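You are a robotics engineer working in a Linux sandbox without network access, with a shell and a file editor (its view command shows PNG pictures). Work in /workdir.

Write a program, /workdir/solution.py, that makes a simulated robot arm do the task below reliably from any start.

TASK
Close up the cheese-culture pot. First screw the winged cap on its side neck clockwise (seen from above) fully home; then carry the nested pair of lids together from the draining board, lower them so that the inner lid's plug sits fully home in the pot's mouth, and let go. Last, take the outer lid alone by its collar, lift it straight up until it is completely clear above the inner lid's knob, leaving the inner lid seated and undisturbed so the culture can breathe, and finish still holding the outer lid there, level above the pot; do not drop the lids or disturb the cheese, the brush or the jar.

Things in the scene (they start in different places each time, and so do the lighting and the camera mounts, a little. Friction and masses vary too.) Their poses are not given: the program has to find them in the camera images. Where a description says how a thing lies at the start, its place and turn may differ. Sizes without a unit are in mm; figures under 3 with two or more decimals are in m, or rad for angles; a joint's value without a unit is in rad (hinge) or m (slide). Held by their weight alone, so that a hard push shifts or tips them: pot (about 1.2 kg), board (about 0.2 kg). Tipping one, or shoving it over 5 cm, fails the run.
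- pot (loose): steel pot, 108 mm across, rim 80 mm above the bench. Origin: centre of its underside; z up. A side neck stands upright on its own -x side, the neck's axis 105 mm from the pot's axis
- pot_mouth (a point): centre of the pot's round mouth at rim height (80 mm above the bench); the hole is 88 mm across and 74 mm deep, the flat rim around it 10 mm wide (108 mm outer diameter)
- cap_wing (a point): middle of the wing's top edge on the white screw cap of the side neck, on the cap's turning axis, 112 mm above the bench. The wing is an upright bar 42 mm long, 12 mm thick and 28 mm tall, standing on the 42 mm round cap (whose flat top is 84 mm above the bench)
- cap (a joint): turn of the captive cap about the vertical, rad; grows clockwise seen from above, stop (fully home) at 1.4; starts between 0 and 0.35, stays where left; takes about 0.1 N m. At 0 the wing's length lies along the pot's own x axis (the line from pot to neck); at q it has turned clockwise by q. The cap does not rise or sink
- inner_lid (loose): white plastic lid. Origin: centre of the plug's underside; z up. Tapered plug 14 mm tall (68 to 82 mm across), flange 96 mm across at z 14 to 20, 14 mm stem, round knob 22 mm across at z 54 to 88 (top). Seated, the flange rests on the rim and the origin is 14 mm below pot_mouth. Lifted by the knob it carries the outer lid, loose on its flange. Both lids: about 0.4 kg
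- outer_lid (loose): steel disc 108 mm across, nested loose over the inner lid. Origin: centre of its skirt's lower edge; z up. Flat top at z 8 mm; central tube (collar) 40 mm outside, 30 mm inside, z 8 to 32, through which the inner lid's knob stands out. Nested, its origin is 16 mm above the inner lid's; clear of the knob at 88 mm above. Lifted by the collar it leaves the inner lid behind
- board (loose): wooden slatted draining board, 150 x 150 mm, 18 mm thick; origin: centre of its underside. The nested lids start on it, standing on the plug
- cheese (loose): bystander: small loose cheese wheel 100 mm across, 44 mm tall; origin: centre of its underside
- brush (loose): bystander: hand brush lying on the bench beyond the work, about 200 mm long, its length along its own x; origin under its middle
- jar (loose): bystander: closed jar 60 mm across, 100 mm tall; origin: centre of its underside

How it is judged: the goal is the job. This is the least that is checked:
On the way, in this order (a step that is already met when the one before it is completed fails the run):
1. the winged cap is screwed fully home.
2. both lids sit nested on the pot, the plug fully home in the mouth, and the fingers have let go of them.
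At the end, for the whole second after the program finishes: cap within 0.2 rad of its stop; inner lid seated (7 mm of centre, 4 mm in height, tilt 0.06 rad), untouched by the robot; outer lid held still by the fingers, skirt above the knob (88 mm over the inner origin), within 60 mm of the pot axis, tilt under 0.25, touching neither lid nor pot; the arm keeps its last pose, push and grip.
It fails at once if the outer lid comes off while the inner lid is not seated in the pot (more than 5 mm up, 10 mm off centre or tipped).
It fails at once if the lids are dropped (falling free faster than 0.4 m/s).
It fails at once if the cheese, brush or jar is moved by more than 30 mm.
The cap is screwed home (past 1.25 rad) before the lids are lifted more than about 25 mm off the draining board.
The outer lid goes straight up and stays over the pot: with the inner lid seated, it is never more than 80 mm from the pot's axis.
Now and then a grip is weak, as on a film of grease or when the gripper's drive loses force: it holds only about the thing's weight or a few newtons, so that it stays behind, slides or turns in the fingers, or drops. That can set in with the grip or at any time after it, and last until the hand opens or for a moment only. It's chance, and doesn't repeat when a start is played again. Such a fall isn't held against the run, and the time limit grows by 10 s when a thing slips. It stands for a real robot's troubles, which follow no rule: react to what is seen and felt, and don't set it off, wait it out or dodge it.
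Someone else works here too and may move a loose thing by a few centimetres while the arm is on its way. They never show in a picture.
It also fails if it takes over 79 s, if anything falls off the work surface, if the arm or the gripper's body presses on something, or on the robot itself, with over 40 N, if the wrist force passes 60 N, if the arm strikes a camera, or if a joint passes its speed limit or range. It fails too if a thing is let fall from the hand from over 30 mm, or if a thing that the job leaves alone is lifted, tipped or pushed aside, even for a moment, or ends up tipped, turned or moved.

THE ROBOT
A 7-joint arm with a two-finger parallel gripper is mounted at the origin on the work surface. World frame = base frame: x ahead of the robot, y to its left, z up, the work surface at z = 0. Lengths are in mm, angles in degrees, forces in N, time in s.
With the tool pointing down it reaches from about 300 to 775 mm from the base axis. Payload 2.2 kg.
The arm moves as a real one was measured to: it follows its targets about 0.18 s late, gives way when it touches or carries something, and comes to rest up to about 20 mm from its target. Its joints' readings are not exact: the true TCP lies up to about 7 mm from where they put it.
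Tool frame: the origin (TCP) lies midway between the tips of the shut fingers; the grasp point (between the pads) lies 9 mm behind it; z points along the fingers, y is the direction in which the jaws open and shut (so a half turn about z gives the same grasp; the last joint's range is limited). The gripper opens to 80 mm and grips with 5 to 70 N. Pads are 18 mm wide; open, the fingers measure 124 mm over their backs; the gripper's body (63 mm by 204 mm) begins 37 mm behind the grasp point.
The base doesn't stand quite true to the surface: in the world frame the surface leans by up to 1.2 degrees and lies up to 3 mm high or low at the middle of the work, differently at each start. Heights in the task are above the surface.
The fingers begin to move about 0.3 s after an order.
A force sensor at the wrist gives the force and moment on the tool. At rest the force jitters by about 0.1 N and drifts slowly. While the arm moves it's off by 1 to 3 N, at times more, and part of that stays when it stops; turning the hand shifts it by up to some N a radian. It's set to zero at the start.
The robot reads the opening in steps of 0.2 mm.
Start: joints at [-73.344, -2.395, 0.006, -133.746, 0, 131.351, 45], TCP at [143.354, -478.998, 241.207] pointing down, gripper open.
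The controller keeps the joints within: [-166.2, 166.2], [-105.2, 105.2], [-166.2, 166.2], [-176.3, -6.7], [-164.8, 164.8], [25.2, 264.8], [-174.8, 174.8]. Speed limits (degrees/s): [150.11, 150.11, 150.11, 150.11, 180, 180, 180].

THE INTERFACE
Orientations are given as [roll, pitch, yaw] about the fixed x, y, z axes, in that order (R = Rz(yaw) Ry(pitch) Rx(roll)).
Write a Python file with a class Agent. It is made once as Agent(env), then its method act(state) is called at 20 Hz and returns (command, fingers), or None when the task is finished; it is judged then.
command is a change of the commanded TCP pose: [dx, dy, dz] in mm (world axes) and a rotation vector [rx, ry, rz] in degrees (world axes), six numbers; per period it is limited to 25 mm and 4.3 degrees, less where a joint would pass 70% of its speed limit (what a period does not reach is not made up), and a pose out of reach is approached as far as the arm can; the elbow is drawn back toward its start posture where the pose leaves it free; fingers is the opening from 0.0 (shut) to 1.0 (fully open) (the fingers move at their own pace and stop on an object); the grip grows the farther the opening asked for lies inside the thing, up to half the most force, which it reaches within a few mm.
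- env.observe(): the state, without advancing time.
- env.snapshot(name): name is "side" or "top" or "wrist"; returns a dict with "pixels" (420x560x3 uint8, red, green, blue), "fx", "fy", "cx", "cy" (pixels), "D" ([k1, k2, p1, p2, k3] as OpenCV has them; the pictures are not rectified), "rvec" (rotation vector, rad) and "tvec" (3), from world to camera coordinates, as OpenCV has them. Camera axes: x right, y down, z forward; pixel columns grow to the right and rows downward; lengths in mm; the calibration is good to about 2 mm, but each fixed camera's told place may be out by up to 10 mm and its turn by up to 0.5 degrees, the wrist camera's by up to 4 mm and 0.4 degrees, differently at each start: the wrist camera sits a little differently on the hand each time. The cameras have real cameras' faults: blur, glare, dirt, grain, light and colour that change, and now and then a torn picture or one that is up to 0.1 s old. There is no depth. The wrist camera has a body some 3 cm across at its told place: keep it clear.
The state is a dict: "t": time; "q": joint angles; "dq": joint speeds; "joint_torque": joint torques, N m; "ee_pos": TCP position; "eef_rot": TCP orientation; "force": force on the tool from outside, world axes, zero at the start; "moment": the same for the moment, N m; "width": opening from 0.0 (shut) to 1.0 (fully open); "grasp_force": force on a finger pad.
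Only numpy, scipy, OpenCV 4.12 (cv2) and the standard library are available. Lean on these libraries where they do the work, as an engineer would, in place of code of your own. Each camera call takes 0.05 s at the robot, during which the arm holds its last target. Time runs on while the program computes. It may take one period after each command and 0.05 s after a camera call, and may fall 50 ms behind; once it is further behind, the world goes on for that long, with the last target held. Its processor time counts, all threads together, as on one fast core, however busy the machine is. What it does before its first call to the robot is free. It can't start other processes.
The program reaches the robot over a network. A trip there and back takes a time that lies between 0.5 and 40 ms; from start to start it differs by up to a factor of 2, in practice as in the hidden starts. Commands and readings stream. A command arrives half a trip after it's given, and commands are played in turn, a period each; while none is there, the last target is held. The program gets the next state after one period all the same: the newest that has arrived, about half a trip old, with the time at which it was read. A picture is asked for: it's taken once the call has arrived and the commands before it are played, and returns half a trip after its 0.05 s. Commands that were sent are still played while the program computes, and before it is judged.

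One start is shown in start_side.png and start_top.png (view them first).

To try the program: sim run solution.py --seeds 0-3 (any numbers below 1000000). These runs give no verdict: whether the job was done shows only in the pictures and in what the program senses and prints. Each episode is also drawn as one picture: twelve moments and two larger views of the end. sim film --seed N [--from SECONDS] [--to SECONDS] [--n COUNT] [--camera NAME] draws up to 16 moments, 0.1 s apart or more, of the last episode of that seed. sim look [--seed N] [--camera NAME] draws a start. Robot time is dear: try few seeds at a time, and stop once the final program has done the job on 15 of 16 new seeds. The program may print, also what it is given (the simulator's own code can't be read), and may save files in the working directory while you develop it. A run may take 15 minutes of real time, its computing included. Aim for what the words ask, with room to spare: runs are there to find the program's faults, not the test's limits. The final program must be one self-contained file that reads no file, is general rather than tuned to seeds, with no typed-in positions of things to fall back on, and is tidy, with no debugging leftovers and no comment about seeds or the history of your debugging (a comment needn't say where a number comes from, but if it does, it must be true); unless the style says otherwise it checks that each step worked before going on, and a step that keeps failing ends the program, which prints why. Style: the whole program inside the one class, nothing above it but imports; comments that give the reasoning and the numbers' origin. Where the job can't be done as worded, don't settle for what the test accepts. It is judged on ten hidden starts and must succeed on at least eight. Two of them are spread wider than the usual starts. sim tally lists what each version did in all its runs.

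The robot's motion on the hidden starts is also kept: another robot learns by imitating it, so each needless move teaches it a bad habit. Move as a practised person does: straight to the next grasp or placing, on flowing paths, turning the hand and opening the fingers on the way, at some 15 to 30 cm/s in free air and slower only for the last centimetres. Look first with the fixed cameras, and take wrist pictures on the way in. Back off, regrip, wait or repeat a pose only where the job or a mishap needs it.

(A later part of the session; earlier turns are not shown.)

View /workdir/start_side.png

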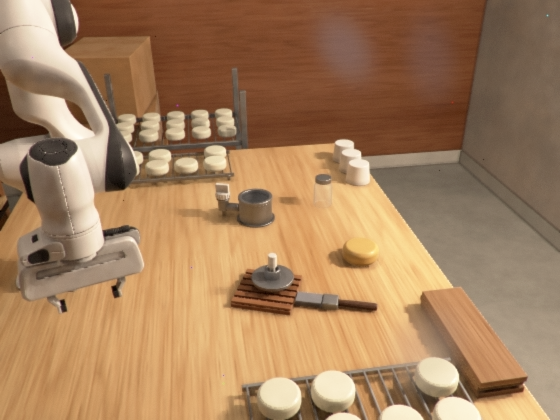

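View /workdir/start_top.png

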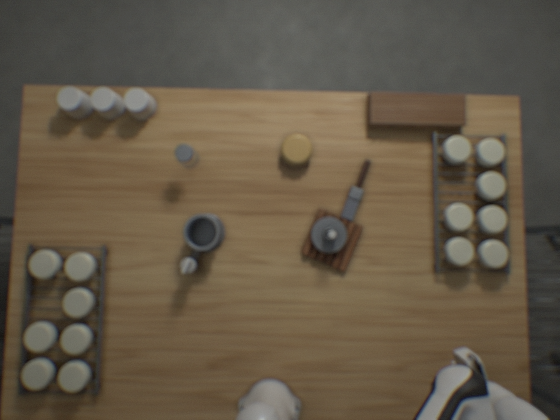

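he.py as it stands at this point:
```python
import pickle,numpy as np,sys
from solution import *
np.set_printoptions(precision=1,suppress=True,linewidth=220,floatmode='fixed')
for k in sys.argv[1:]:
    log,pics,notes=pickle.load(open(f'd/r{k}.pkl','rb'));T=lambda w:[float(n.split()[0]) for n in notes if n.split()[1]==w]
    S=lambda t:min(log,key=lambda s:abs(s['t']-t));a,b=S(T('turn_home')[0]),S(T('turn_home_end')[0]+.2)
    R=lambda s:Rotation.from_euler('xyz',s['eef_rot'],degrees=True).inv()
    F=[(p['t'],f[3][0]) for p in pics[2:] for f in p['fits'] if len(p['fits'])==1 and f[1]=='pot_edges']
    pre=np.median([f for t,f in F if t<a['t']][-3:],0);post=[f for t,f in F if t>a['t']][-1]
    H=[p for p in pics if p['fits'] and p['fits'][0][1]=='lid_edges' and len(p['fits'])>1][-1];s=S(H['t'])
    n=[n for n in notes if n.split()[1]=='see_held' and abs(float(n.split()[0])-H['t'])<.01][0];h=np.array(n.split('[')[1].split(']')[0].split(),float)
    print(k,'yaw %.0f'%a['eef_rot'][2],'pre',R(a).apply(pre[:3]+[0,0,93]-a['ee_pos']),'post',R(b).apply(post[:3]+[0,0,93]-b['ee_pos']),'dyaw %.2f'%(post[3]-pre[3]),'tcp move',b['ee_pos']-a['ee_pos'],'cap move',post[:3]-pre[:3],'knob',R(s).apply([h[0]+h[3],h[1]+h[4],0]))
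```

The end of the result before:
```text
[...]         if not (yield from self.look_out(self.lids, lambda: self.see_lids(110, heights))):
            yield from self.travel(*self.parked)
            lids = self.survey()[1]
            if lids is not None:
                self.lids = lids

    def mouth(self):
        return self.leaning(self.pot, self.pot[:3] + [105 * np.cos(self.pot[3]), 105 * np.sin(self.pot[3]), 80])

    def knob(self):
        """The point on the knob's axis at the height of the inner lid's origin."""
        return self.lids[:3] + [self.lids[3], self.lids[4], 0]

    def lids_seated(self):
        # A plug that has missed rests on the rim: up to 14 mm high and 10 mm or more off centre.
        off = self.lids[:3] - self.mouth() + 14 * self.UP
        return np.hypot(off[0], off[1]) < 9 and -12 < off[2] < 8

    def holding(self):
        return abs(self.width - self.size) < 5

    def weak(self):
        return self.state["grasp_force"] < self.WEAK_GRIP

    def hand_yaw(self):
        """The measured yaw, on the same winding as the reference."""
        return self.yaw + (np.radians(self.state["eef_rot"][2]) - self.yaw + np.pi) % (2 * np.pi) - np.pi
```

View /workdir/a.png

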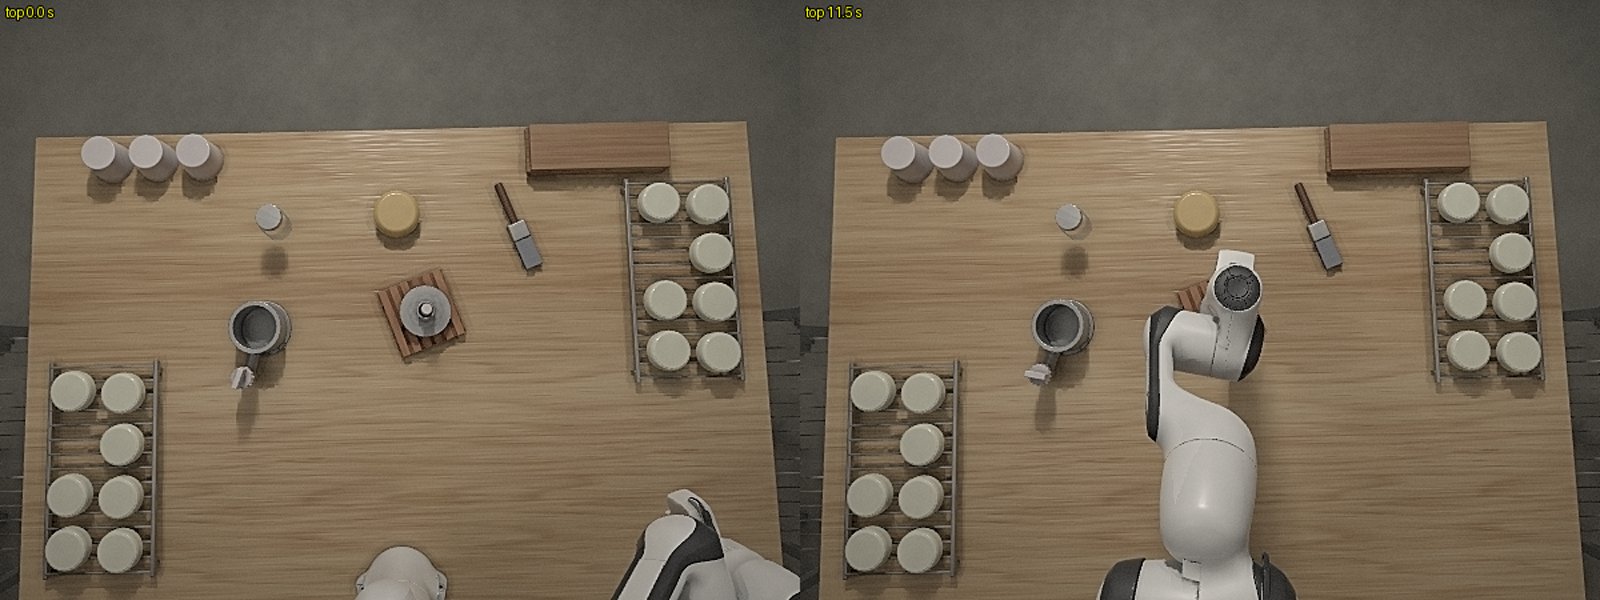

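```bash
cd /workdir; python3 he.py 30 31 32 33 34 35 36 37; python3 - <<'E'
import pickle,numpy as np
from scipy.spatial.transform import Rotation as R
np.set_printoptions(precision=2,suppress=True,linewidth=200,floatmode='fixed')
for k in (32,33,18,30):
    log,pics,notes=pickle.load(open(f'/workdir/d/r{k}.pkl','rb'));T=lambda w:[float(n.split()[0]) for n in notes if n.split()[1]==w][0]
    print(k,[n for n in notes if 'see_pot' in n][-2:])
    for s in [s for s in log if T('turn_home')-.3<s['t']<T('turn_home_end')+.6][::5]: print('  %.2f'%s['t'],s['ee_pos'],s['eef_rot'],s['force'],s['moment'])
E
```

```text
30 yaw 2 pre [ 0.3 -0.2 -0.6] post [-0.4  0.0 -0.2] dyaw -0.01 tcp move [0.9 1.6 0.4] cap move [0.4 1.8 0.0] knob [-0.2  1.8 -0.0]
31 yaw 1 pre [-0.8 -0.1 -2.4] post [-0.3  0.2 -1.6] dyaw -0.01 tcp move [-0.8  2.0  0.9] cap move [-0.3  2.0  0.0] knob [-2.8  1.0  0.0]
32 yaw 160 pre [ 0.6  0.8 -1.5] post [ 4.0  0.9 -0.8] dyaw -0.12 tcp move [0.7 1.5 0.7] cap move [2.5 4.3 0.0] knob [ 0.2 -0.9 -0.0]
33 yaw 144 pre [ 0.7 -0.4 -0.7] post [ 3.6  0.7 -0.6] dyaw -0.11 tcp move [-0.5  0.3  0.1] cap move [2.0 3.6 0.0] knob [-0.3  0.1 -0.0]
34 yaw 13 pre [ 1.1 -0.5 -0.4] post [ 0.7 -0.2 -0.3] dyaw 0.01 tcp move [1.5 2.0 0.2] cap move [0.9 0.7 0.0] knob [-1.0  0.5 -0.0]
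35 yaw 34 pre [-0.6 -0.5 -0.7] post [-0.2  0.1 -0.6] dyaw -0.00 tcp move [-0.8  1.3  0.2] cap move [-0.2  1.2  0.0] knob [-2.4  0.3 -0.0]
36 yaw -10 pre [-0.4 -0.8 -1.0] post [-0.3  0.3 -0.9] dyaw -0.02 tcp move [0.4 1.3 0.1] cap move [0.4 0.8 0.0] knob [-3.1  0.9  0.0]
37 yaw 14 pre [-0.7 -1.3  0.2] post [-2.4 -0.1  0.2] dyaw -0.05 tcp move [-0.1  2.5 -0.0] cap move [0.1 3.6 0.0] knob [-2.7  0.4  0.0]
32 ['4.58 see_pot [438.11 313.24   1.78  -0.25   0.11  -0.    -0.03] 93 0.74', '8.74 see_pot [441.48 317.57   7.95  -0.37   1.39  -0.    -0.03] 92 0.77']
  5.24 [439.03 311.79  93.54] [-179.78   -0.06  159.12] [-0.44  0.59 -0.35] [-0.04 -0.01 -0.01]
  5.49 [439.25 312.20  93.30] [-179.74    0.21  159.52] [-0.77  1.12  0.33] [-0.01 -0.01 -0.00]
  5.74 [439.34 312.34  93.24] [-179.93   -0.06  159.13] [-1.06  0.82  1.12] [0.11 0.05 0.09]
  5.99 [439.48 313.02  93.30] [-179.98    0.05  150.99] [-0.05  1.94 -0.67] [ 0.23 -0.05  0.10]
  6.24 [439.30 314.23  93.36] [179.90   0.09 136.19] [-0.91  1.21 -1.50] [0.36 0.03 0.10]
  6.49 [438.89 314.74  93.38] [179.90   0.07 120.22] [-1.42  1.90 -0.69] [0.48 0.16 0.11]
  6.74 [438.71 314.99  93.41] [179.88   0.07 104.46] [-1.47  2.27 -1.53] [0.58 0.12 0.10]
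  6.99 [439.42 314.15  93.57] [179.82   0.07  93.02] [-1.42  1.87 -2.41] [0.54 0.08 0.11]
  7.24 [440.07 313.30  93.68] [179.83   0.01  87.76] [-1.10  1.34 -2.40] [0.50 0.06 0.09]
  7.49 [440.02 313.47  93.79] [179.83  -0.02  84.46] [-1.48  1.47 -2.09] [0.47 0.06 0.10]
  7.74 [439.92 313.73  93.93] [179.83  -0.05  81.22] [-1.13  1.41 -2.60] [0.48 0.07 0.10]
  7.99 [439.90 313.75  93.94] [179.83  -0.05  79.53] [ 0.21  1.45 -3.53] [ 0.53 -0.27  0.11]
  8.24 [439.95 312.75  94.39] [179.94   0.05  80.44] [ 0.28  0.63 -0.05] [-0.00  0.03  0.01]
33 ['4.63 see_pot [583.31 266.94   0.77  -0.35   0.27  -0.01  -0.  ] 101 0.77', '8.74 see_pot [585.96 270.5    2.37  -0.46   1.39  -0.01  -0.01] 103 0.80']
  5.39 [584.52 267.18  93.04] [-179.92   -0.12  144.19] [ 0.31 -0.36  0.08] [-0.01 -0.02 -0.01]
  5.64 [584.79 267.06  92.81] [180.00  -0.19 143.80] [ 0.25 -0.27 -0.39] [-0.04 -0.00 -0.01]
  5.89 [584.77 266.92  92.65] [-179.83    0.11  143.68] [ 0.19 -0.59  0.59] [0.03 0.09 0.09]
  6.14 [584.90 267.37  92.67] [-179.97   -0.07  135.76] [ 0.49  0.10 -0.28] [0.06 0.06 0.10]
  6.39 [584.96 268.60  92.71] [179.93   0.08 120.96] [-1.08 -0.84  0.40] [0.16 0.06 0.10]
  6.64 [584.68 269.13  92.75] [179.92   0.03 105.09] [-0.49  0.61 -0.05] [0.26 0.21 0.11]
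  6.89 [584.18 269.32  92.77] [179.90   0.06  91.05] [-1.36  0.91 -1.12] [0.33 0.29 0.08]
  7.14 [583.88 269.07  92.77] [179.92   0.02  83.79] [-1.97  0.93 -0.76] [0.41 0.29 0.08]
  7.39 [584.28 267.87  92.77] [179.92   0.03  80.13] [-1.66  1.02 -0.96] [0.40 0.26 0.08]
  7.64 [584.18 267.65  92.79] [179.93   0.03  76.93] [-1.28  0.77 -0.86] [0.40 0.25 0.08]
  7.89 [584.25 267.26  92.80] [179.92   0.04  73.93] [ 0.72  0.85 -2.25] [ 0.33 -0.14  0.11]
  8.14 [584.35 267.00  92.79] [179.92   0.05  74.36] [ 0.09 -0.51 -0.27] [ 0.04  0.04 -0.01]
18 ['4.16 see_pot [464.84 179.87   1.74  -0.59   0.19  -0.    -0.04] 86 0.66', '8.38 see_pot [468.66 183.11   2.37  -0.69   1.36  -0.01  -0.05] 92 0.70']
  5.03 [464.79 178.53  94.01] [-179.85    0.03  135.36] [ 1.23 -0.49 -0.32] [-0.02  0.00  0.05]
  5.28 [464.86 178.80  93.87] [-179.82    0.20  135.46] [ 1.03 -1.28 -1.47] [ 0.06 -0.16  0.08]
  5.53 [465.01 179.17  93.85] [-179.93    0.11  134.20] [ 1.15 -0.23 -0.50] [ 0.22 -0.11  0.16]
  5.78 [465.27 180.37  93.84] [-179.99    0.10  123.95] [ 0.90 -0.33  0.03] [ 0.31 -0.11  0.16]
  6.03 [465.00 181.48  93.88] [179.99   0.11 108.75] [0.30 0.98 0.07] [0.48 0.01 0.17]
  6.28 [464.70 182.24  93.90] [179.98   0.08  92.85] [-1.15  1.32 -0.25] [0.65 0.11 0.17]
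  6.53 [464.80 182.10  93.97] [179.94   0.10  78.18] [-0.62  0.39 -0.41] [0.68 0.05 0.15]
  6.78 [465.52 180.38  94.09] [179.92   0.07  70.08] [-0.98  0.48 -1.00] [0.62 0.00 0.13]
  7.03 [465.80 179.81  94.19] [179.93   0.03  66.25] [-1.53 -0.08 -0.86] [0.57 0.04 0.14]
  7.28 [465.78 179.92  94.24] [179.92   0.02  63.12] [-1.72  0.13 -0.71] [0.55 0.09 0.14]
  7.53 [465.69 180.13  94.24] [179.92   0.02  60.77] [ 1.21 -0.12 -2.63] [ 0.54 -0.42  0.20]
  7.78 [465.77 179.96  94.38] [179.92   0.02  61.43] [ 0.26 -1.25 -0.31] [-0.01  0.11  0.05]
30 ['3.08 see_pot [ 550.54 -172.21   -1.33    0.13    0.09   -0.     -0.02] 90 0.78', '7.09 see_pot [ 552.07 -170.25    8.45    0.12    1.4    -0.     -0.02] 118 0.66']
  3.94 [ 551.04 -173.48   96.72] [179.67   0.16   2.12] [-0.40 -0.53 -0.02] [0.03 0.00 0.02]
  4.19 [ 551.28 -172.50   96.58] [-179.92    0.06    2.35] [-1.37  0.66  0.39] [0.26 0.21 0.02]
  4.44 [ 551.31 -172.38   96.54] [-179.97    0.10    1.98] [-1.83  0.93  2.69] [0.15 0.31 0.12]
  4.69 [ 551.38 -172.25   96.61] [179.77   0.19  -6.06] [-2.02  1.04  1.19] [0.18 0.27 0.13]
  4.94 [ 551.45 -172.16   96.63] [179.80   0.15 -20.93] [-2.21  1.18  1.54] [0.31 0.28 0.12]
  5.19 [ 551.57 -172.12   96.66] [179.78   0.08 -36.97] [-2.96  1.43 -0.91] [0.35 0.13 0.13]
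  5.44 [ 551.72 -172.10   96.71] [179.84  -0.03 -52.84] [-0.51  0.83 -1.67] [ 0.39 -0.19  0.11]
  5.69 [ 551.84 -172.07   96.92] [179.91  -0.14 -64.91] [-0.80  0.67 -2.07] [ 0.35 -0.40  0.10]
  5.94 [ 551.92 -172.06   97.04] [179.99  -0.09 -70.47] [ 0.30  1.19 -2.77] [ 0.33 -0.63  0.10]
  6.19 [ 552.07 -171.01   96.92] [180.00  -0.06 -73.34] [-1.08  2.06 -2.21] [ 0.60 -0.41  0.26]
  6.44 [ 552.01 -170.90   96.86] [179.99  -0.05 -72.94] [ 0.38  0.25 -1.02] [-0.08 -0.09  0.05]
```

```bash
cd /workdir && cat solution.py
```

```bash
cd /workdir && sim tally | tail -40
```

```text
from collections import deque

import cv2
import numpy as np
from scipy.spatial.transform import Rotation


class Agent:
    """Screws the cap home, seats the nested lids on the pot, then lifts the outer lid off again.

    The top camera finds the things roughly. On the way in, edge models built from the task's
    sizes are fitted to wrist pictures, which places them to a millimetre or two relative to the
    hand. The hand points straight down throughout. The job is a generator that moves a reference
    pose and yields once a period; servo() makes the soft, sticky arm follow that reference.

    Units are mm, rad, N and s unless stated. The poses that are tracked:
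      pot  = [x, y, z of the bench under the cap's axis, yaw of the pot, turn of the cap, lean about x, y]
      lids = [x, y of the outer lid, z of the inner lid's origin, x, y of the knob off that axis]
      held = lids[:3] less the TCP while a lid is in the hand, else None
    """

    UP = np.array([0.0, 0.0, 1.0])
    TRIES = 4
    CAP_STOP = 1.4
    # TCP heights. The wing spans 84 to 112 over the bench, so the 18 mm pads lie wholly on it.
    WING_GRIP = 93
    # Over the inner lid's origin. Low on the knob (54 to 88), which leaves the most knob to slide
    # on, yet 8 mm clear of the collar's top (16 + 32).
    KNOB_GRIP = 56
    # The palm is 37 + 9 mm behind the TCP, so it meets the knob's top when the fingertips are
    # 6 mm down the collar. That is the deepest grip on the collar from above.
    COLLAR_GRIP = 88 - 46
    # Weights as the wrist sensor reads them; they only offset the arm's sag.
    BOTH_LIDS, OUTER_LID = 3.7, 1.7
    # A sound grip reads 35 N on a pad (half of the most force).
    WEAK_GRIP = 22

    # Franka arm, modified Denavit-Hartenberg rows: a, d, twist (degrees).
    LINKS = ((0, 333, 0), (0, 0, -90), (0, 316, 90), (82.5, 0, 90), (-82.5, 384, -90), (0, 0, 90), (88, 0, 90))
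    # The arm behaves as springs at the joints (N m/rad) and at the flange (N/m, N m/rad) that pull
    # against dry joint friction (N m). A model with these values matches logged free moves to
    # about 1.5 mm; it trails a steady move by LAG seconds, network and damping included.
    JOINT_SPRINGS = np.diag([29, 22, 36, 18, 26, 18, 7.3])
    FLANGE_SPRINGS = np.diag([400, 400, 400, 15, 15, 15])
    JOINT_FRICTION = np.array([0.85, 0.75, 1.0, 0.75, 0.5, 0.45, 0.36])
    LAG = 0.26

    # Outlines of the open pads in the wrist camera's frame, on a plane PAD_DEPTH ahead of it:
    # traced in a wrist picture and centred on the mean of 16 mountings of the camera.
    PAD_DEPTH = 101.5
    PAD_OUTLINES = (((-32.9, 28.9), (-23.7, 29.0), (-22.9, 30.1), (-23.0, 32.7)),
                    ((-22.3, 36.0), (-22.3, 40.4), (-23.3, 44.6)),
                    ((-24.4, 48.1), (-26.2, 53.2), (-34.4, 53.4)),
                    ((64.3, 28.4), (54.1, 28.5), (52.8, 30.5), (52.8, 32.2)),
                    ((53.3, 34.0), (51.7, 36.4), (52.0, 41.2), (53.6, 44.3)),
                    ((56.1, 47.9), (59.5, 53.0), (67.9, 53.4)))

    def __init__(self, env):
        self.env = env
        self.steps = self.job()
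        self.state = None
        self.opening = 80
        self.size = 0                       # width of the thing last gripped
        self.held, self.load = None, 0.0
        self.weight = self.BOTH_LIDS        # of both lids, weighed when they are set down
        self.sightings = deque(maxlen=3)    # latest wrist fits of the thing being approached
        self.lifts = deque(maxlen=7)        # latest upward forces on the tool
        self.trail = deque(maxlen=20)       # latest reference poses, with their times
        self.trim = np.zeros(6)
        self.slip = np.zeros(7)

    def act(self, state):
        # A period with a picture in it lasts longer; the reference keeps its speed through it.
        self.dt = 0.05 if self.state is None else float(np.clip(state["t"] - self.now, 0.02, 0.12))
        self.state, self.now = state, state["t"]
        self.tcp = np.array(state["ee_pos"], float)
        self.hand = Rotation.from_euler("xyz", state["eef_rot"], degrees=True)
        self.width = 80 * state["width"]
        self.lifts.append(state["force"][2])
        try:
            next(self.steps)
        except StopIteration:
            return None
        return self.servo(), self.opening / 80

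    # ---------------------------------------------------------------- the job
    # Each step returns None once it has checked its result, or else says what went wrong and
    # leaves the hand ready for another try.

    def job(self):
        self.yaw = np.radians(self.state["eef_rot"][2])
        self.rest()
        self.sent = self.tcp, self.hand
        self.parked = self.tcp, self.yaw
        self.calibrate_wrist()
        for _ in range(self.TRIES):
            self.pot, self.lids = self.survey()
            if self.pot is not None and self.lids is not None:
                break
        else:
            print("Stopped: the top camera does not show both the pot and the lids")
            return
        for step in (self.screw_cap, self.seat_lids, self.lift_outer_lid):
            for _ in range(self.TRIES):
                trouble = yield from step()
                if not trouble:
                    break
                print(f"{step.__name__} at {self.now:.1f} s: {trouble}")
            else:
                print(f"Stopped: {step.__name__} keeps failing ({trouble})")
                return
        print("Done: cap home, inner lid seated, outer lid held clear above it")

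    def screw_cap(self):
        # Of the grasps half a turn apart, take the nearest that keeps the last joint
        # 12 degrees inside its range (174.8) over the whole turn.
        wing, home = self.pot[3] - self.pot[4], self.pot[3] - self.CAP_STOP

        def cost(flip):
            wrist = max(abs(self.wrist_angle(self.pot, yaw + flip)) for yaw in (wing, home))
            return abs(wing + flip - self.yaw) + 1000 * max(0, wrist - np.radians(163))

        flip = min(np.pi * np.arange(-2, 4), key=cost)

        def aim():
            return self.pot[:3] + self.WING_GRIP * self.UP, self.pot[3] - self.pot[4] + flip

        self.opening = 46
        trouble = yield from self.approach(aim, self.see_pot, gate=45)
        if trouble:
            yield from self.find_pot()
            return trouble
        felt = False
        if (yield from self.grip(12, *aim())):
            felt = yield from self.turn_home(self.pot[3] - self.CAP_STOP + flip)
            self.pot[4] = self.pot[3] + flip - self.hand_yaw()
        yield from self.release(46, clear=15)
        # Look back on the way up: the wing shows how far the cap really went, and the pot, which
        # may have been dragged round by a few degrees, is measured afresh for the lids.
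        # The picture gives the turn to within about 0.08 rad, so a felt stop counts as well.
        least = self.CAP_STOP - (0.11 if felt else 0.06)
        for height in (126, 138, 150):
            yield from self.rise(self.pot[2] + height)
            self.sightings.clear()
            if self.see_pot(reach=12, turned=True) and self.pot[4] > least:
                return None
        if felt and self.pot[4] > least:
            return None
        return f"the cap is neither seen nor felt to be home (about {self.pot[4]:.2f} rad)"

    def turn_home(self, home):
        """Turn clockwise to the cap's stop, expected at hand yaw `home`. True if the stop is felt."""
        place, moments, until = self.ref, deque(maxlen=10), self.now + 4
        felt = False
        while not felt and self.holding() and self.hand_yaw() > home - 0.2 and self.now < until:
            self.steer(place, home - 0.5, turn=np.clip(4 * (self.yaw - home), 0.22, 1.1))
            yield
            moments.append(self.state["moment"][2])
            # The cap runs at about 0.1 N m. A rise of 0.07 near the expected angle stands well out
            # of the sensor's noise, and tells the stop before the pot is twisted far on the bench.
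            felt = self.hand_yaw() < home + 0.15 and moments[-1] - np.median(moments) > 0.07
        self.rest()
        return felt and self.width < 13.5

    def seat_lids(self):
        # The knob is round, so keep the hand's yaw unless the last joint would near its limit.
        yaw = self.yaw
        for place in (self.lids, self.mouth()):
            wrist = self.wrist_angle(place, yaw)
            yaw += wrist - np.clip(wrist, -2.7, 2.7)
        if self.held is None:
            if self.lids_seated():
                return None
            trouble = yield from self.pick_lids(yaw)
            if trouble:
                return trouble

        def aim():
            return self.mouth() - 14 * self.UP - self.held, yaw

        # The plug travels 40 + 30 over its seat, 24 mm above the wing, the tallest thing about.
        trouble = yield from self.approach(aim, self.see_mouth, gate=40, arch=30, short=20)
        if not trouble:
            hanging = np.median(self.lifts)
            landed = yield from self.touch_down(aim()[0], hanging + self.load + 0.3, speed=25, beyond=9)
            self.see_held()
            self.lids[:3] = self.tcp + self.held
            if landed and self.holding() and self.lids_seated():
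                self.pot[2] += self.lids[2] + 14 - self.mouth()[2]
                yield from self.release(62, clear=46)
                self.weight = np.median(self.lifts) - hanging
                self.sightings.append(self.lids.copy())
                self.see_lids(reach=10, knob=False)
                return None if self.lids_seated() else "the lids did not stay seated"
            trouble = "the plug did not go home"
        if self.holding():
            yield from self.find_pot()
            return trouble
        yield from self.find_lids()
        return "the lids slipped out of the fingers"

    def pick_lids(self, yaw):
        def aim():
            return self.knob() + self.KNOB_GRIP * self.UP, yaw

        self.opening = 54
        trouble = yield from self.approach(aim, self.see_lids, gate=54)
        empty = np.median(self.lifts)
        if not trouble and not (yield from self.grip(22, *aim())):
            trouble = "no firm grip on the knob"
        if trouble:
            yield from self.find_lids()
            return trouble
        start = self.tcp
        self.held, self.load = self.lids[:3] - start, self.BOTH_LIDS
        yield from self.rise(start[2] + 10, speed=90)
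        self.see_held()
        if self.holding() and not self.weak() and self.held[2] > self.lids[2] - start[2] - 5:
            return None
        # Still over the board: set the lids down, unless they have stayed there, and take hold afresh.
        if self.holding() and self.tcp[2] + self.held[2] > self.lids[2] + 3:
            yield from self.touch_down(self.lids[:3] - self.held, empty + 1.5, speed=25, beyond=2)
        yield from self.release(54, clear=40)
        return "the knob slides in the fingers"

    def lift_outer_lid(self):
        def beside_knob():
            return self.knob() + self.KNOB_GRIP * self.UP, self.yaw

        if not self.lids_seated():
            return (yield from self.seat_lids()) or "the lids had to be seated again"
        self.opening = 62
        off = beside_knob()[0] - self.tcp
        if np.hypot(off[0], off[1]) > 6 or abs(off[2]) > 18:
            trouble = yield from self.approach(beside_knob, self.see_lids, gate=54)
            if trouble:
                yield from self.find_lids()
                return trouble
        # With only 6 mm of collar to hold, the height is felt rather than seen: the palm brushes
        # the knob's top, straight along the lid's seating direction, and eases off again.
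        goal = self.knob() + self.COLLAR_GRIP * self.UP
        empty = np.median(self.lifts)
        yield from self.touch_down(goal, empty + 1.5, speed=11)
        # The touch sets the lids' height, unless it came far too early to be the palm on the knob.
        self.lids[2] = min(self.lids[2] + 3, self.tcp[2] - self.COLLAR_GRIP)
        if not (yield from self.grip(39, np.r_[goal[:2], self.tcp[2] + 0.4], self.yaw)):
            trouble = "no firm grip on the collar"
        else:
            trouble = yield from self.raise_collar(empty)
        if trouble:
            # Start the next try from beside the knob, clear of both lids.
            yield from self.release(62, clear=50)
            if self.tcp[2] < beside_knob()[0][2]:
                yield from self.travel(*beside_knob(), within=3)
            self.sightings.clear()
            self.see_lids(reach=15, knob=False)
        return trouble

    def raise_collar(self, empty):
        start = self.tcp
        self.held, self.load = self.lids[:3] - start, self.OUTER_LID
        self.see_held()
        taken = min(self.held[2], -self.COLLAR_GRIP)
        # The collar passes the knob with 4 mm to spare all round, so it follows the knob's own
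        # line, which leans with the bench. 72 mm clears the knob; 86 leaves room.
        lean = np.r_[self.lids[3:], 0] / 64
        still = weak = 0.0
        while self.holding() and still < 0.25 and weak < 0.25:
            self.steer(start + lean * min(self.ref[2] - start[2], 64) + 86 * self.UP, self.yaw, climb=65)
            yield
            still += self.dt * (self.tcp[2] > start[2] + 83)
            weak = weak + self.dt if self.weak() else 0.0
        if not self.holding():
            return "the collar slipped out of the fingers"
        self.see_held()
        if weak > 0 or self.held[2] < taken - 2:
            trouble = "the collar slides in the fingers"
        elif empty - np.median(self.lifts) > max(self.weight, self.BOTH_LIDS) - 0.6:
            trouble = "the inner lid has come along, by the weight"
        else:
            return None
        yield from self.touch_down(np.r_[start[:2], self.lids[2] - self.held[2]], empty + 1.5, speed=20, beyond=2)
        return trouble

    def find_pot(self):
        """After a miss: look from higher up and, failing that, with the top camera."""

        def look():
            return self.see_pot(100) if self.held is None else self.see_mouth(100, loose_z=5)

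        if not (yield from self.look_out(self.mouth(), look)):
            yield from self.travel(*self.parked)
            pot = self.survey()[0]
            if pot is not None:
                self.pot[[0, 1, 3]] = pot[[0, 1, 3]]

    def find_lids(self):
        """As find_pot. Lids that slipped out may stand on the bench, on the board or on the pot."""
        if self.held is not None:
            self.lids[:2] = (self.tcp + self.held)[:2]
        yield from self.release(62, clear=0 if self.weak() else min(self.width + 2, 60))
        heights = self.pot[2] + np.array([-6, 4, 14, 24, 66, 80])
        if not (yield from self.look_out(self.lids, lambda: self.see_lids(110, heights))):
            yield from self.travel(*self.parked)
            lids = self.survey()[1]
            if lids is not None:
< truncated lines 307-583 >
...      start = self.search(view, model, [np.array([0, 0, z]) for z in (-2.0, 2.0)], 6, pitch=0.75)
            shift, _, share = self.refine(view, model, start, np.zeros(3), np.full(3, 3.0))
            if share > 0.6:
                self.camera_shift = shift
                break
        view = self.view(shot, self.camera_shift)
        self.hand_in_camera = view["rot"] @ self.hand.as_matrix()
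        self.tcp_in_camera = view["rot"] @ (self.tcp - view["eye"])

    def wrist_view(self):
        """A wrist picture with the fingers masked out and the TCP's place when it was taken."""
        view = self.view(self.env.snapshot("wrist"), self.camera_shift)
        view["tcp"] = view["eye"] + self.tcp_in_camera @ view["rot"]
        inside, outside = self.width / 2 - 2, max(self.width, self.opening) / 2
        for side in (1, -1):
            finger = np.array([[x, side * y, z] for x in (-11, 10) for z, thick in ((-1, 16), (-45, 26))
                               for y in (inside, outside + thick)])
            self.hide(view, view["tcp"] + finger @ self.hand_in_camera.T @ view["rot"])
        return view

    def hide(self, view, points):
        cv2.fillConvexPoly(view["free"], cv2.convexHull(self.project(view, points).astype(np.int32)), 0)

    def agree(self, pose):
        """The median of the latest fits outvotes a torn picture; a jump means the thing was moved."""
        if self.sightings and np.linalg.norm((pose - self.sightings[-1])[:2]) > 8:
            self.sightings.clear()
        self.sightings.append(pose)
        pose = np.median(self.sightings, axis=0)
        # The hand is sinking, so a late picture puts things too low, never too high.
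        pose[2] = (pose[2] + max(seen[2] for seen in self.sightings)) / 2
        return pose

    # In the fits below, a true match finds about 0.5 to 0.85 of the visible edge points and a
    # chance match seldom over 0.4. The reach allows for the top camera's error and for a thing
    # that someone has moved by a few centimetres.

    def see_pot(self, reach=60, turned=False):
        """The pot's yaw is unsure by a few degrees; so is the wing's, unless it may have stayed behind."""
        view = self.wrist_view()
        changes = [(a, a) for a in (0, -0.07, 0.07)]
        if turned:
            changes += [(a, a) for a in (-0.04, -0.11, -0.15, -0.2)] + [(0, -a) for a in np.arange(0.2, 1.5, 0.2)]
        start = self.search(view, self.pot_edges, [self.pot + [0, 0, 0, *c, 0, 0] for c in changes], reach)
        # Where the pot is out of the picture, the prior keeps its yaw without turning the wing.
        prior = start + (self.pot[3] - start[3]) * np.array([0, 0, 0, 1, 1, 0, 0])
        spread = np.array([10, 10, 6, 0.08, 0.2] + 2 * [0.003 if turned else 0.012])
        pose, hits, share = self.refine(view, self.pot_edges, start, prior, spread)
        if hits < 40 or share < 0.48:
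            return False
        if turned:
            # The hand is rising fast, so a late picture puts the pot too high: it counts for a third.
            pose[2] = (2 * self.pot[2] + pose[2]) / 3
        self.pot = self.agree(pose)
        return True

    def see_lids(self, reach=60, heights=None, knob=True):
        """With the fingers round it too little of the knob shows: knob=False keeps its offset as it is."""
        view = self.wrist_view()
        heights = self.lids[2] + np.array([0, -7, 7]) if heights is None else heights
        offset, loose = (np.zeros(2), 1.5) if knob else (self.lids[3:], 0.01)
        start = self.search(view, self.lid_edges, [np.r_[self.lids[:2], z, offset] for z in heights], reach)
        pose, hits, share = self.refine(view, self.lid_edges, start, start, np.array([10, 10, 6, loose, loose]))
        if hits < 40 or share < (0.47 if knob else 0.55):
            return False
        self.lids = self.agree(pose)
        return True

    def see_held(self):
        """Measure how the lid hangs, which shows any sliding. Returns the view with the lid masked out."""
        view = self.wrist_view()
        last, spread = np.r_[view["tcp"] + self.held, self.lids[3:]], np.array([4, 4, 4, 1, 1])
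        fits = [self.refine(view, self.lid_edges, last, last, spread)]
        if fits[0][2] < 0.55:
            start = self.search(view, self.lid_edges, [last - [0, 0, slide, 0, 0] for slide in range(0, 33, 4)], 5)
            fits.append(self.refine(view, self.lid_edges, start, start, spread))
        pose, _, share = max(fits, key=lambda fit: fit[2])
        if share > 0.45:
            self.held = pose[:3] - view["tcp"]
        centre = view["tcp"] + self.held
        self.hide(view, np.concatenate([self.circle(centre + z * self.UP, 56, 32)[:, 0] for z in (16, 24)]))
        return view

    def see_mouth(self, reach=55, loose_z=0.5):
        """Check the pot's place by what shows of it past the carried lids; search only if it is gone."""
        view = self.see_held()
        spread = np.array([2, 2, loose_z, 0.015, 0.03, 0.003, 0.003])
        pose, hits, share = self.refine(view, self.pot_edges, self.pot, self.pot, spread)
        if hits >= 14 and share > 0.5:
            self.pot = (self.pot + pose) / 2
            return True
        start = self.search(view, self.pot_edges, [self.pot + [0, 0, 0, a, 0, 0, 0] for a in (0, -0.1, 0.1)], reach)
        pose, hits, share = self.refine(view, self.pot_edges, start, start, spread * [3, 3, 1, 3, 1, 1, 1])
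        if hits < 30 or share < 0.55:
            return False
        self.pot = pose
        return True

    # ---------------------------------------------------------------- edge models
    # A model maps a pose and the camera's place to rows of (edge point, direction of the edge)
    # and says which of them the thing does not hide itself.

    @staticmethod
    def circle(centre, radius, count):
        turn = np.arange(count) * 2 * np.pi / count
        out = np.c_[np.cos(turn), np.sin(turn), np.zeros(count)]
        return np.stack([centre + radius * out, np.cross([0, 0, 1], out)], 1)

    @staticmethod
    def line(start, end, count):
        along = end - start
        points = start + np.outer((np.arange(count) + 0.5) / count, along)
        return np.stack([points, np.tile(along / np.linalg.norm(along), (count, 1))], 1)

    @staticmethod
    def sight_lines(edges, eye, heights):
        """Where the lines from the edge points to the camera cross the given heights (NaN if they do not)."""
        points = edges[:, None, 0]
        share = (heights - points[..., 2]) / (eye[2] - points[..., 2])
        return points + np.where(share > 0, share, np.nan)[..., None] * (eye - points)

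    def leaning(self, pot, points):
        """Points of an upright pot, tilted with the bench about the place where the wing is gripped."""
        return points + np.cross([pot[5], pot[6], 0], points - pot[:3] - self.WING_GRIP * self.UP)

    def pot_edges(self, pose, eye):
        """Rim, foot, cap and wing. The foot, and the task's sizes less their rounded edges, are fitted to pictures."""
        base, yaw = pose[:3], pose[3]
        axis = base + 105 * np.array([np.cos(yaw), np.sin(yaw), 0])
        wing = Rotation.from_euler("z", yaw - pose[4]).as_matrix()
        corners = base + (np.array([[1, 1, 1], [-1, 1, 1], [-1, -1, 1], [1, -1, 1]]) * [20.7, 5.6, 112]) @ wing.T
        parts = [self.circle(axis + 80 * self.UP, 53.5, 72), self.circle(axis + 80 * self.UP, 44.2, 60),
                 self.circle(axis + 4 * self.UP, 60.7, 72), self.circle(base + 84 * self.UP, 21, 32)]
        for k, count in enumerate((12, 5, 12, 5)):
            parts.append(self.line(corners[k], corners[(k + 1) % 4], count))
            parts.append(self.line(corners[k], corners[k] - 28 * self.UP, 4))
        edges = np.concatenate(parts)
        local = (self.sight_lines(edges, eye, base[2] + np.linspace(85, 111.5, 12)) - base) @ wing
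        behind_wing = ((abs(local[..., 0]) < 20.6) & (abs(local[..., 1]) < 5.5)).any(1)
        local = self.sight_lines(edges, eye, base[2] + np.linspace(10, 79.5, 6)) - axis
        behind_pot = (np.hypot(local[..., 0], local[..., 1]) < 54.5).any(1)
        edges[:, 0] = self.leaning(pose, edges[:, 0])
        return edges, ~(behind_wing | behind_pot)

    def lid_edges(self, pose, eye):
        """Disc, collar and knob, at the task's heights over the inner lid's origin."""
        outer, inner = pose[:3], pose[:3] + [pose[3], pose[4], 0]
        disc = self.circle(outer + 24 * self.UP, 54, 72)
        # Where the skirt faces the camera, its lower edge makes the outline.
        disc[((eye - disc[:, 0]) * (disc[:, 0] - outer))[:, :2].sum(1) > 0, 0, 2] -= 8
        parts = [disc, self.circle(outer + 48 * self.UP, 20, 24), self.circle(outer + 48 * self.UP, 15, 20),
                 self.circle(inner + 88 * self.UP, 11, 24)]
        toward = (eye - inner) * [1, 1, 0]
        distance = max(np.linalg.norm(toward), 12)
        for side in (1, -1):
            foot = inner + Rotation.from_euler("z", side * np.arccos(11 / distance)).apply(toward) * 11 / distance
            parts.append(self.line(foot + 56 * self.UP, foot + 86 * self.UP, 6))
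        edges = np.concatenate(parts)
        local = self.sight_lines(edges, eye, inner[2] + np.linspace(50, 87.5, 12)) - inner
        return edges, ~(np.hypot(local[..., 0], local[..., 1]) < 10.8).any(1)

    # ---------------------------------------------------------------- fitting a model to a picture

    @staticmethod
    def view(shot, shift=(0, 0, 0)):
        """A picture with its camera; `shift` corrects the told place, in the camera's own axes."""
        rot = Rotation.from_rotvec(shot["rvec"]).as_matrix()
        pixels = cv2.GaussianBlur(shot["pixels"].astype(np.float32), (0, 0), 0.9)
        # On a log scale edges hardly depend on the exposure; the second term stretches what little
        # contrast is left near white. The channels are brightness and blue over red, which tells
        # steel and white plastic from wood.
        log = np.log(pixels + 20) - 0.15 * np.log(275 - pixels)
        image = cv2.transform(log, np.float32([[1 / 3, 1 / 3, 1 / 3], [-1.5, 0, 1.5]]))
        free = np.pad(np.ones(np.array(log.shape[:2]) - 8, np.uint8), 4)
        return dict(shot, rot=rot, eye=-rot.T @ np.add(shot["tvec"], shift), image=image, free=free)

    @staticmethod
    def project(view, points):
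        """World points to pixels. Unlike cv2.projectPoints this builds no Jacobian, which the search
        has no time for, and stops the lens polynomial from folding far points back into the picture."""
        cam = (points - view["eye"]) @ view["rot"].T
        depth = np.maximum(cam[..., 2], 1)
        x, y = cam[..., 0] / depth, cam[..., 1] / depth
        r2 = np.minimum(x * x + y * y, 0.8)
        lens = 1 + r2 * (view["D"][0] + r2 * view["D"][1])
        return np.stack([x * lens * view["fx"] + view["cx"], y * lens * view["fy"] + view["cy"]], -1)

    @staticmethod
    def sample(image, pixels, mode=cv2.INTER_LINEAR):
        return cv2.remap(image, pixels.astype(np.float32), None, mode)

    def outline(self, view, model, pose):
        """A model's edge points, their pixels, their normals in the picture, and which can be seen."""
        edges, seen = model(pose, view["eye"])
        pixels = self.project(view, edges[:, 0])
        along = self.project(view, edges[:, 0] + 0.1 * edges[:, 1]) - pixels
        normals = along[:, ::-1] * [1, -1] / (np.linalg.norm(along, axis=1, keepdims=True) + 1e-9)
        return edges[:, 0], pixels, normals, seen

    def search(self, view, model, guesses, reach, pitch=2.5):
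        """Slide each guess over a level grid; the best lies on most edges of the right direction."""

        def pooled(product):
            return cv2.GaussianBlur(product[..., 0] + product[..., 1], (0, 0), 1.3)

        small = cv2.pyrDown(view["image"])
        gx, gy = (cv2.Sobel(small, -1, *order) / 8 for order in ((1, 0), (0, 1)))
        xx, yy, xy = pooled(gx * gx), pooled(gy * gy), pooled(gx * gy)
        # Edge direction as a doubled angle, so that light on dark counts as dark on light does.
        field = cv2.merge([xx - yy, 2 * xy]) * (view["free"][::2, ::2] / (xx + yy + 0.04 ** 2))[..., None]
        steps = np.arange(-reach, reach + 0.1, pitch)
        grid = np.array(np.meshgrid(steps, steps, 0)).reshape(3, -1).T
        results = []
        for guess in guesses:
            points, _, normals, seen = (part[::2] for part in self.outline(view, model, guess))
            nx, ny = normals[seen].T
            found = self.sample(field, self.project(view, points[seen] + grid[:, None]) / 2)
            score = found[..., 0] @ (nx * nx - ny * ny) + found[..., 1] @ (2 * nx * ny)
            results.append((score.max(), guess + np.pad(grid[score.argmax()], (0, len(guess) - 3))))
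        return max(results, key=lambda result: result[0])[1]

    def refine(self, view, model, pose, prior, spread):
        """Pull the model onto the nearest edges, in narrowing windows, held to prior +- spread.

        Returns the pose, and the number and the share of the visible points that lie on an edge.
        """
        pose = np.array(pose, float)
        pixels = self.outline(view, model, pose)[1]
        slopes = 100 * np.stack([self.outline(view, model, pose + nudge)[1] - pixels
                                 for nudge in np.diag(spread) / 100], -1)
        for window in (9, 6, 4, 3, 3):
            _, pixels, normals, seen = self.outline(view, model, pose)
            seen = seen & (self.sample(view["free"], pixels[None], cv2.INTER_NEAREST)[0] > 0)
            offsets = np.arange(-window - 1, window + 1.1, 0.5)
            rays = pixels[:, None] + offsets[:, None] * normals[:, None]
            sideways = normals[:, None, ::-1] * [1.5, -1.5]
            profile = np.mean([self.sample(view["image"], rays + k * sideways) for k in (-1, 0, 1)], axis=0)
            step = np.linalg.norm(profile[:, 4:] - profile[:, :-4], axis=2)
            peaks = step[:, 1:-1] * ((step[:, 1:-1] >= step[:, 2:]) & (step[:, 1:-1] > step[:, :-2]))
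            offsets = offsets[3:-3]
            pick = (np.minimum(peaks, 0.25) * np.exp(-(offsets / window) ** 2)).argmax(1)
            miss = offsets[pick]
            sharp = np.clip(peaks[np.arange(len(pick)), pick] / 0.1, 0, 1) ** 2 * seen
            # Least squares, reweighted against stray edges, with 2 pixels of noise per point.
            jacobian = np.einsum("nk,nkp->np", normals, slopes)
            move = np.zeros(len(pose))
            for _ in range(4):
                weight = sharp / (1 + ((miss - jacobian @ move) / (window / 3)) ** 2) / 2 ** 2
                move = np.linalg.solve(jacobian.T @ (jacobian * weight[:, None]) + np.eye(len(pose)),
                                       jacobian.T @ (weight * miss) + (prior - pose) / spread)
            pose += move * spread
        hits = np.count_nonzero((sharp > 0.15) & (abs(miss - jacobian @ move) < 1.5))
        return pose, hits, hits / max(seen.sum(), 1)
```

```text
version 1, probe0.py: 2 runs, on seeds 0-1; peak wrist force 0 N, highest fall 0 mm, largest shift of a thing to be left alone 0 mm
version 2, probe0.py: 16 runs, on seeds 0-15; peak wrist force 0 N, highest fall 0 mm, largest shift of a thing to be left alone 0 mm
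version 3, probe1.py: 2 runs, on seeds 0-1; peak wrist force 2 N, highest fall 0 mm, largest shift of a thing to be left alone 0 mm
version 4, dev.py: 1 runs, on seeds 1; peak wrist force 7 N, highest fall 0 mm, largest shift of a thing to be left alone 0 mm
version 5, dev.py: 6 runs, on seeds 0-5; peak wrist force 7 N, highest fall 1 mm, largest shift of a thing to be left alone 0 mm
version 6, dev.py: 8 runs, on seeds 6-13; peak wrist force 5 N, highest fall 1 mm, largest shift of a thing to be left alone 0 mm
version 7, dev.py: 8 runs, on seeds 14-21; peak wrist force 7 N, highest fall 35 mm, largest shift of a thing to be left alone 0 mm
version 8, dev.py: 1 runs, on seeds 22; peak wrist force 5 N, highest fall 1 mm, largest shift of a thing to be left alone 0 mm
version 9, dev.py: 1 runs, on seeds 23; peak wrist force 6 N, highest fall 1 mm, largest shift of a thing to be left alone 0 mm
version 10, dev.py: 1 runs, on seeds 24; peak wrist force 6 N, highest fall 0 mm, largest shift of a thing to be left alone 0 mm
version 11, dev.py: 8 runs, on seeds 30-37; peak wrist force 8 N, highest fall 1 mm, largest shift of a thing to be left alone 0 mm
The program as it stands hasn't run.
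```

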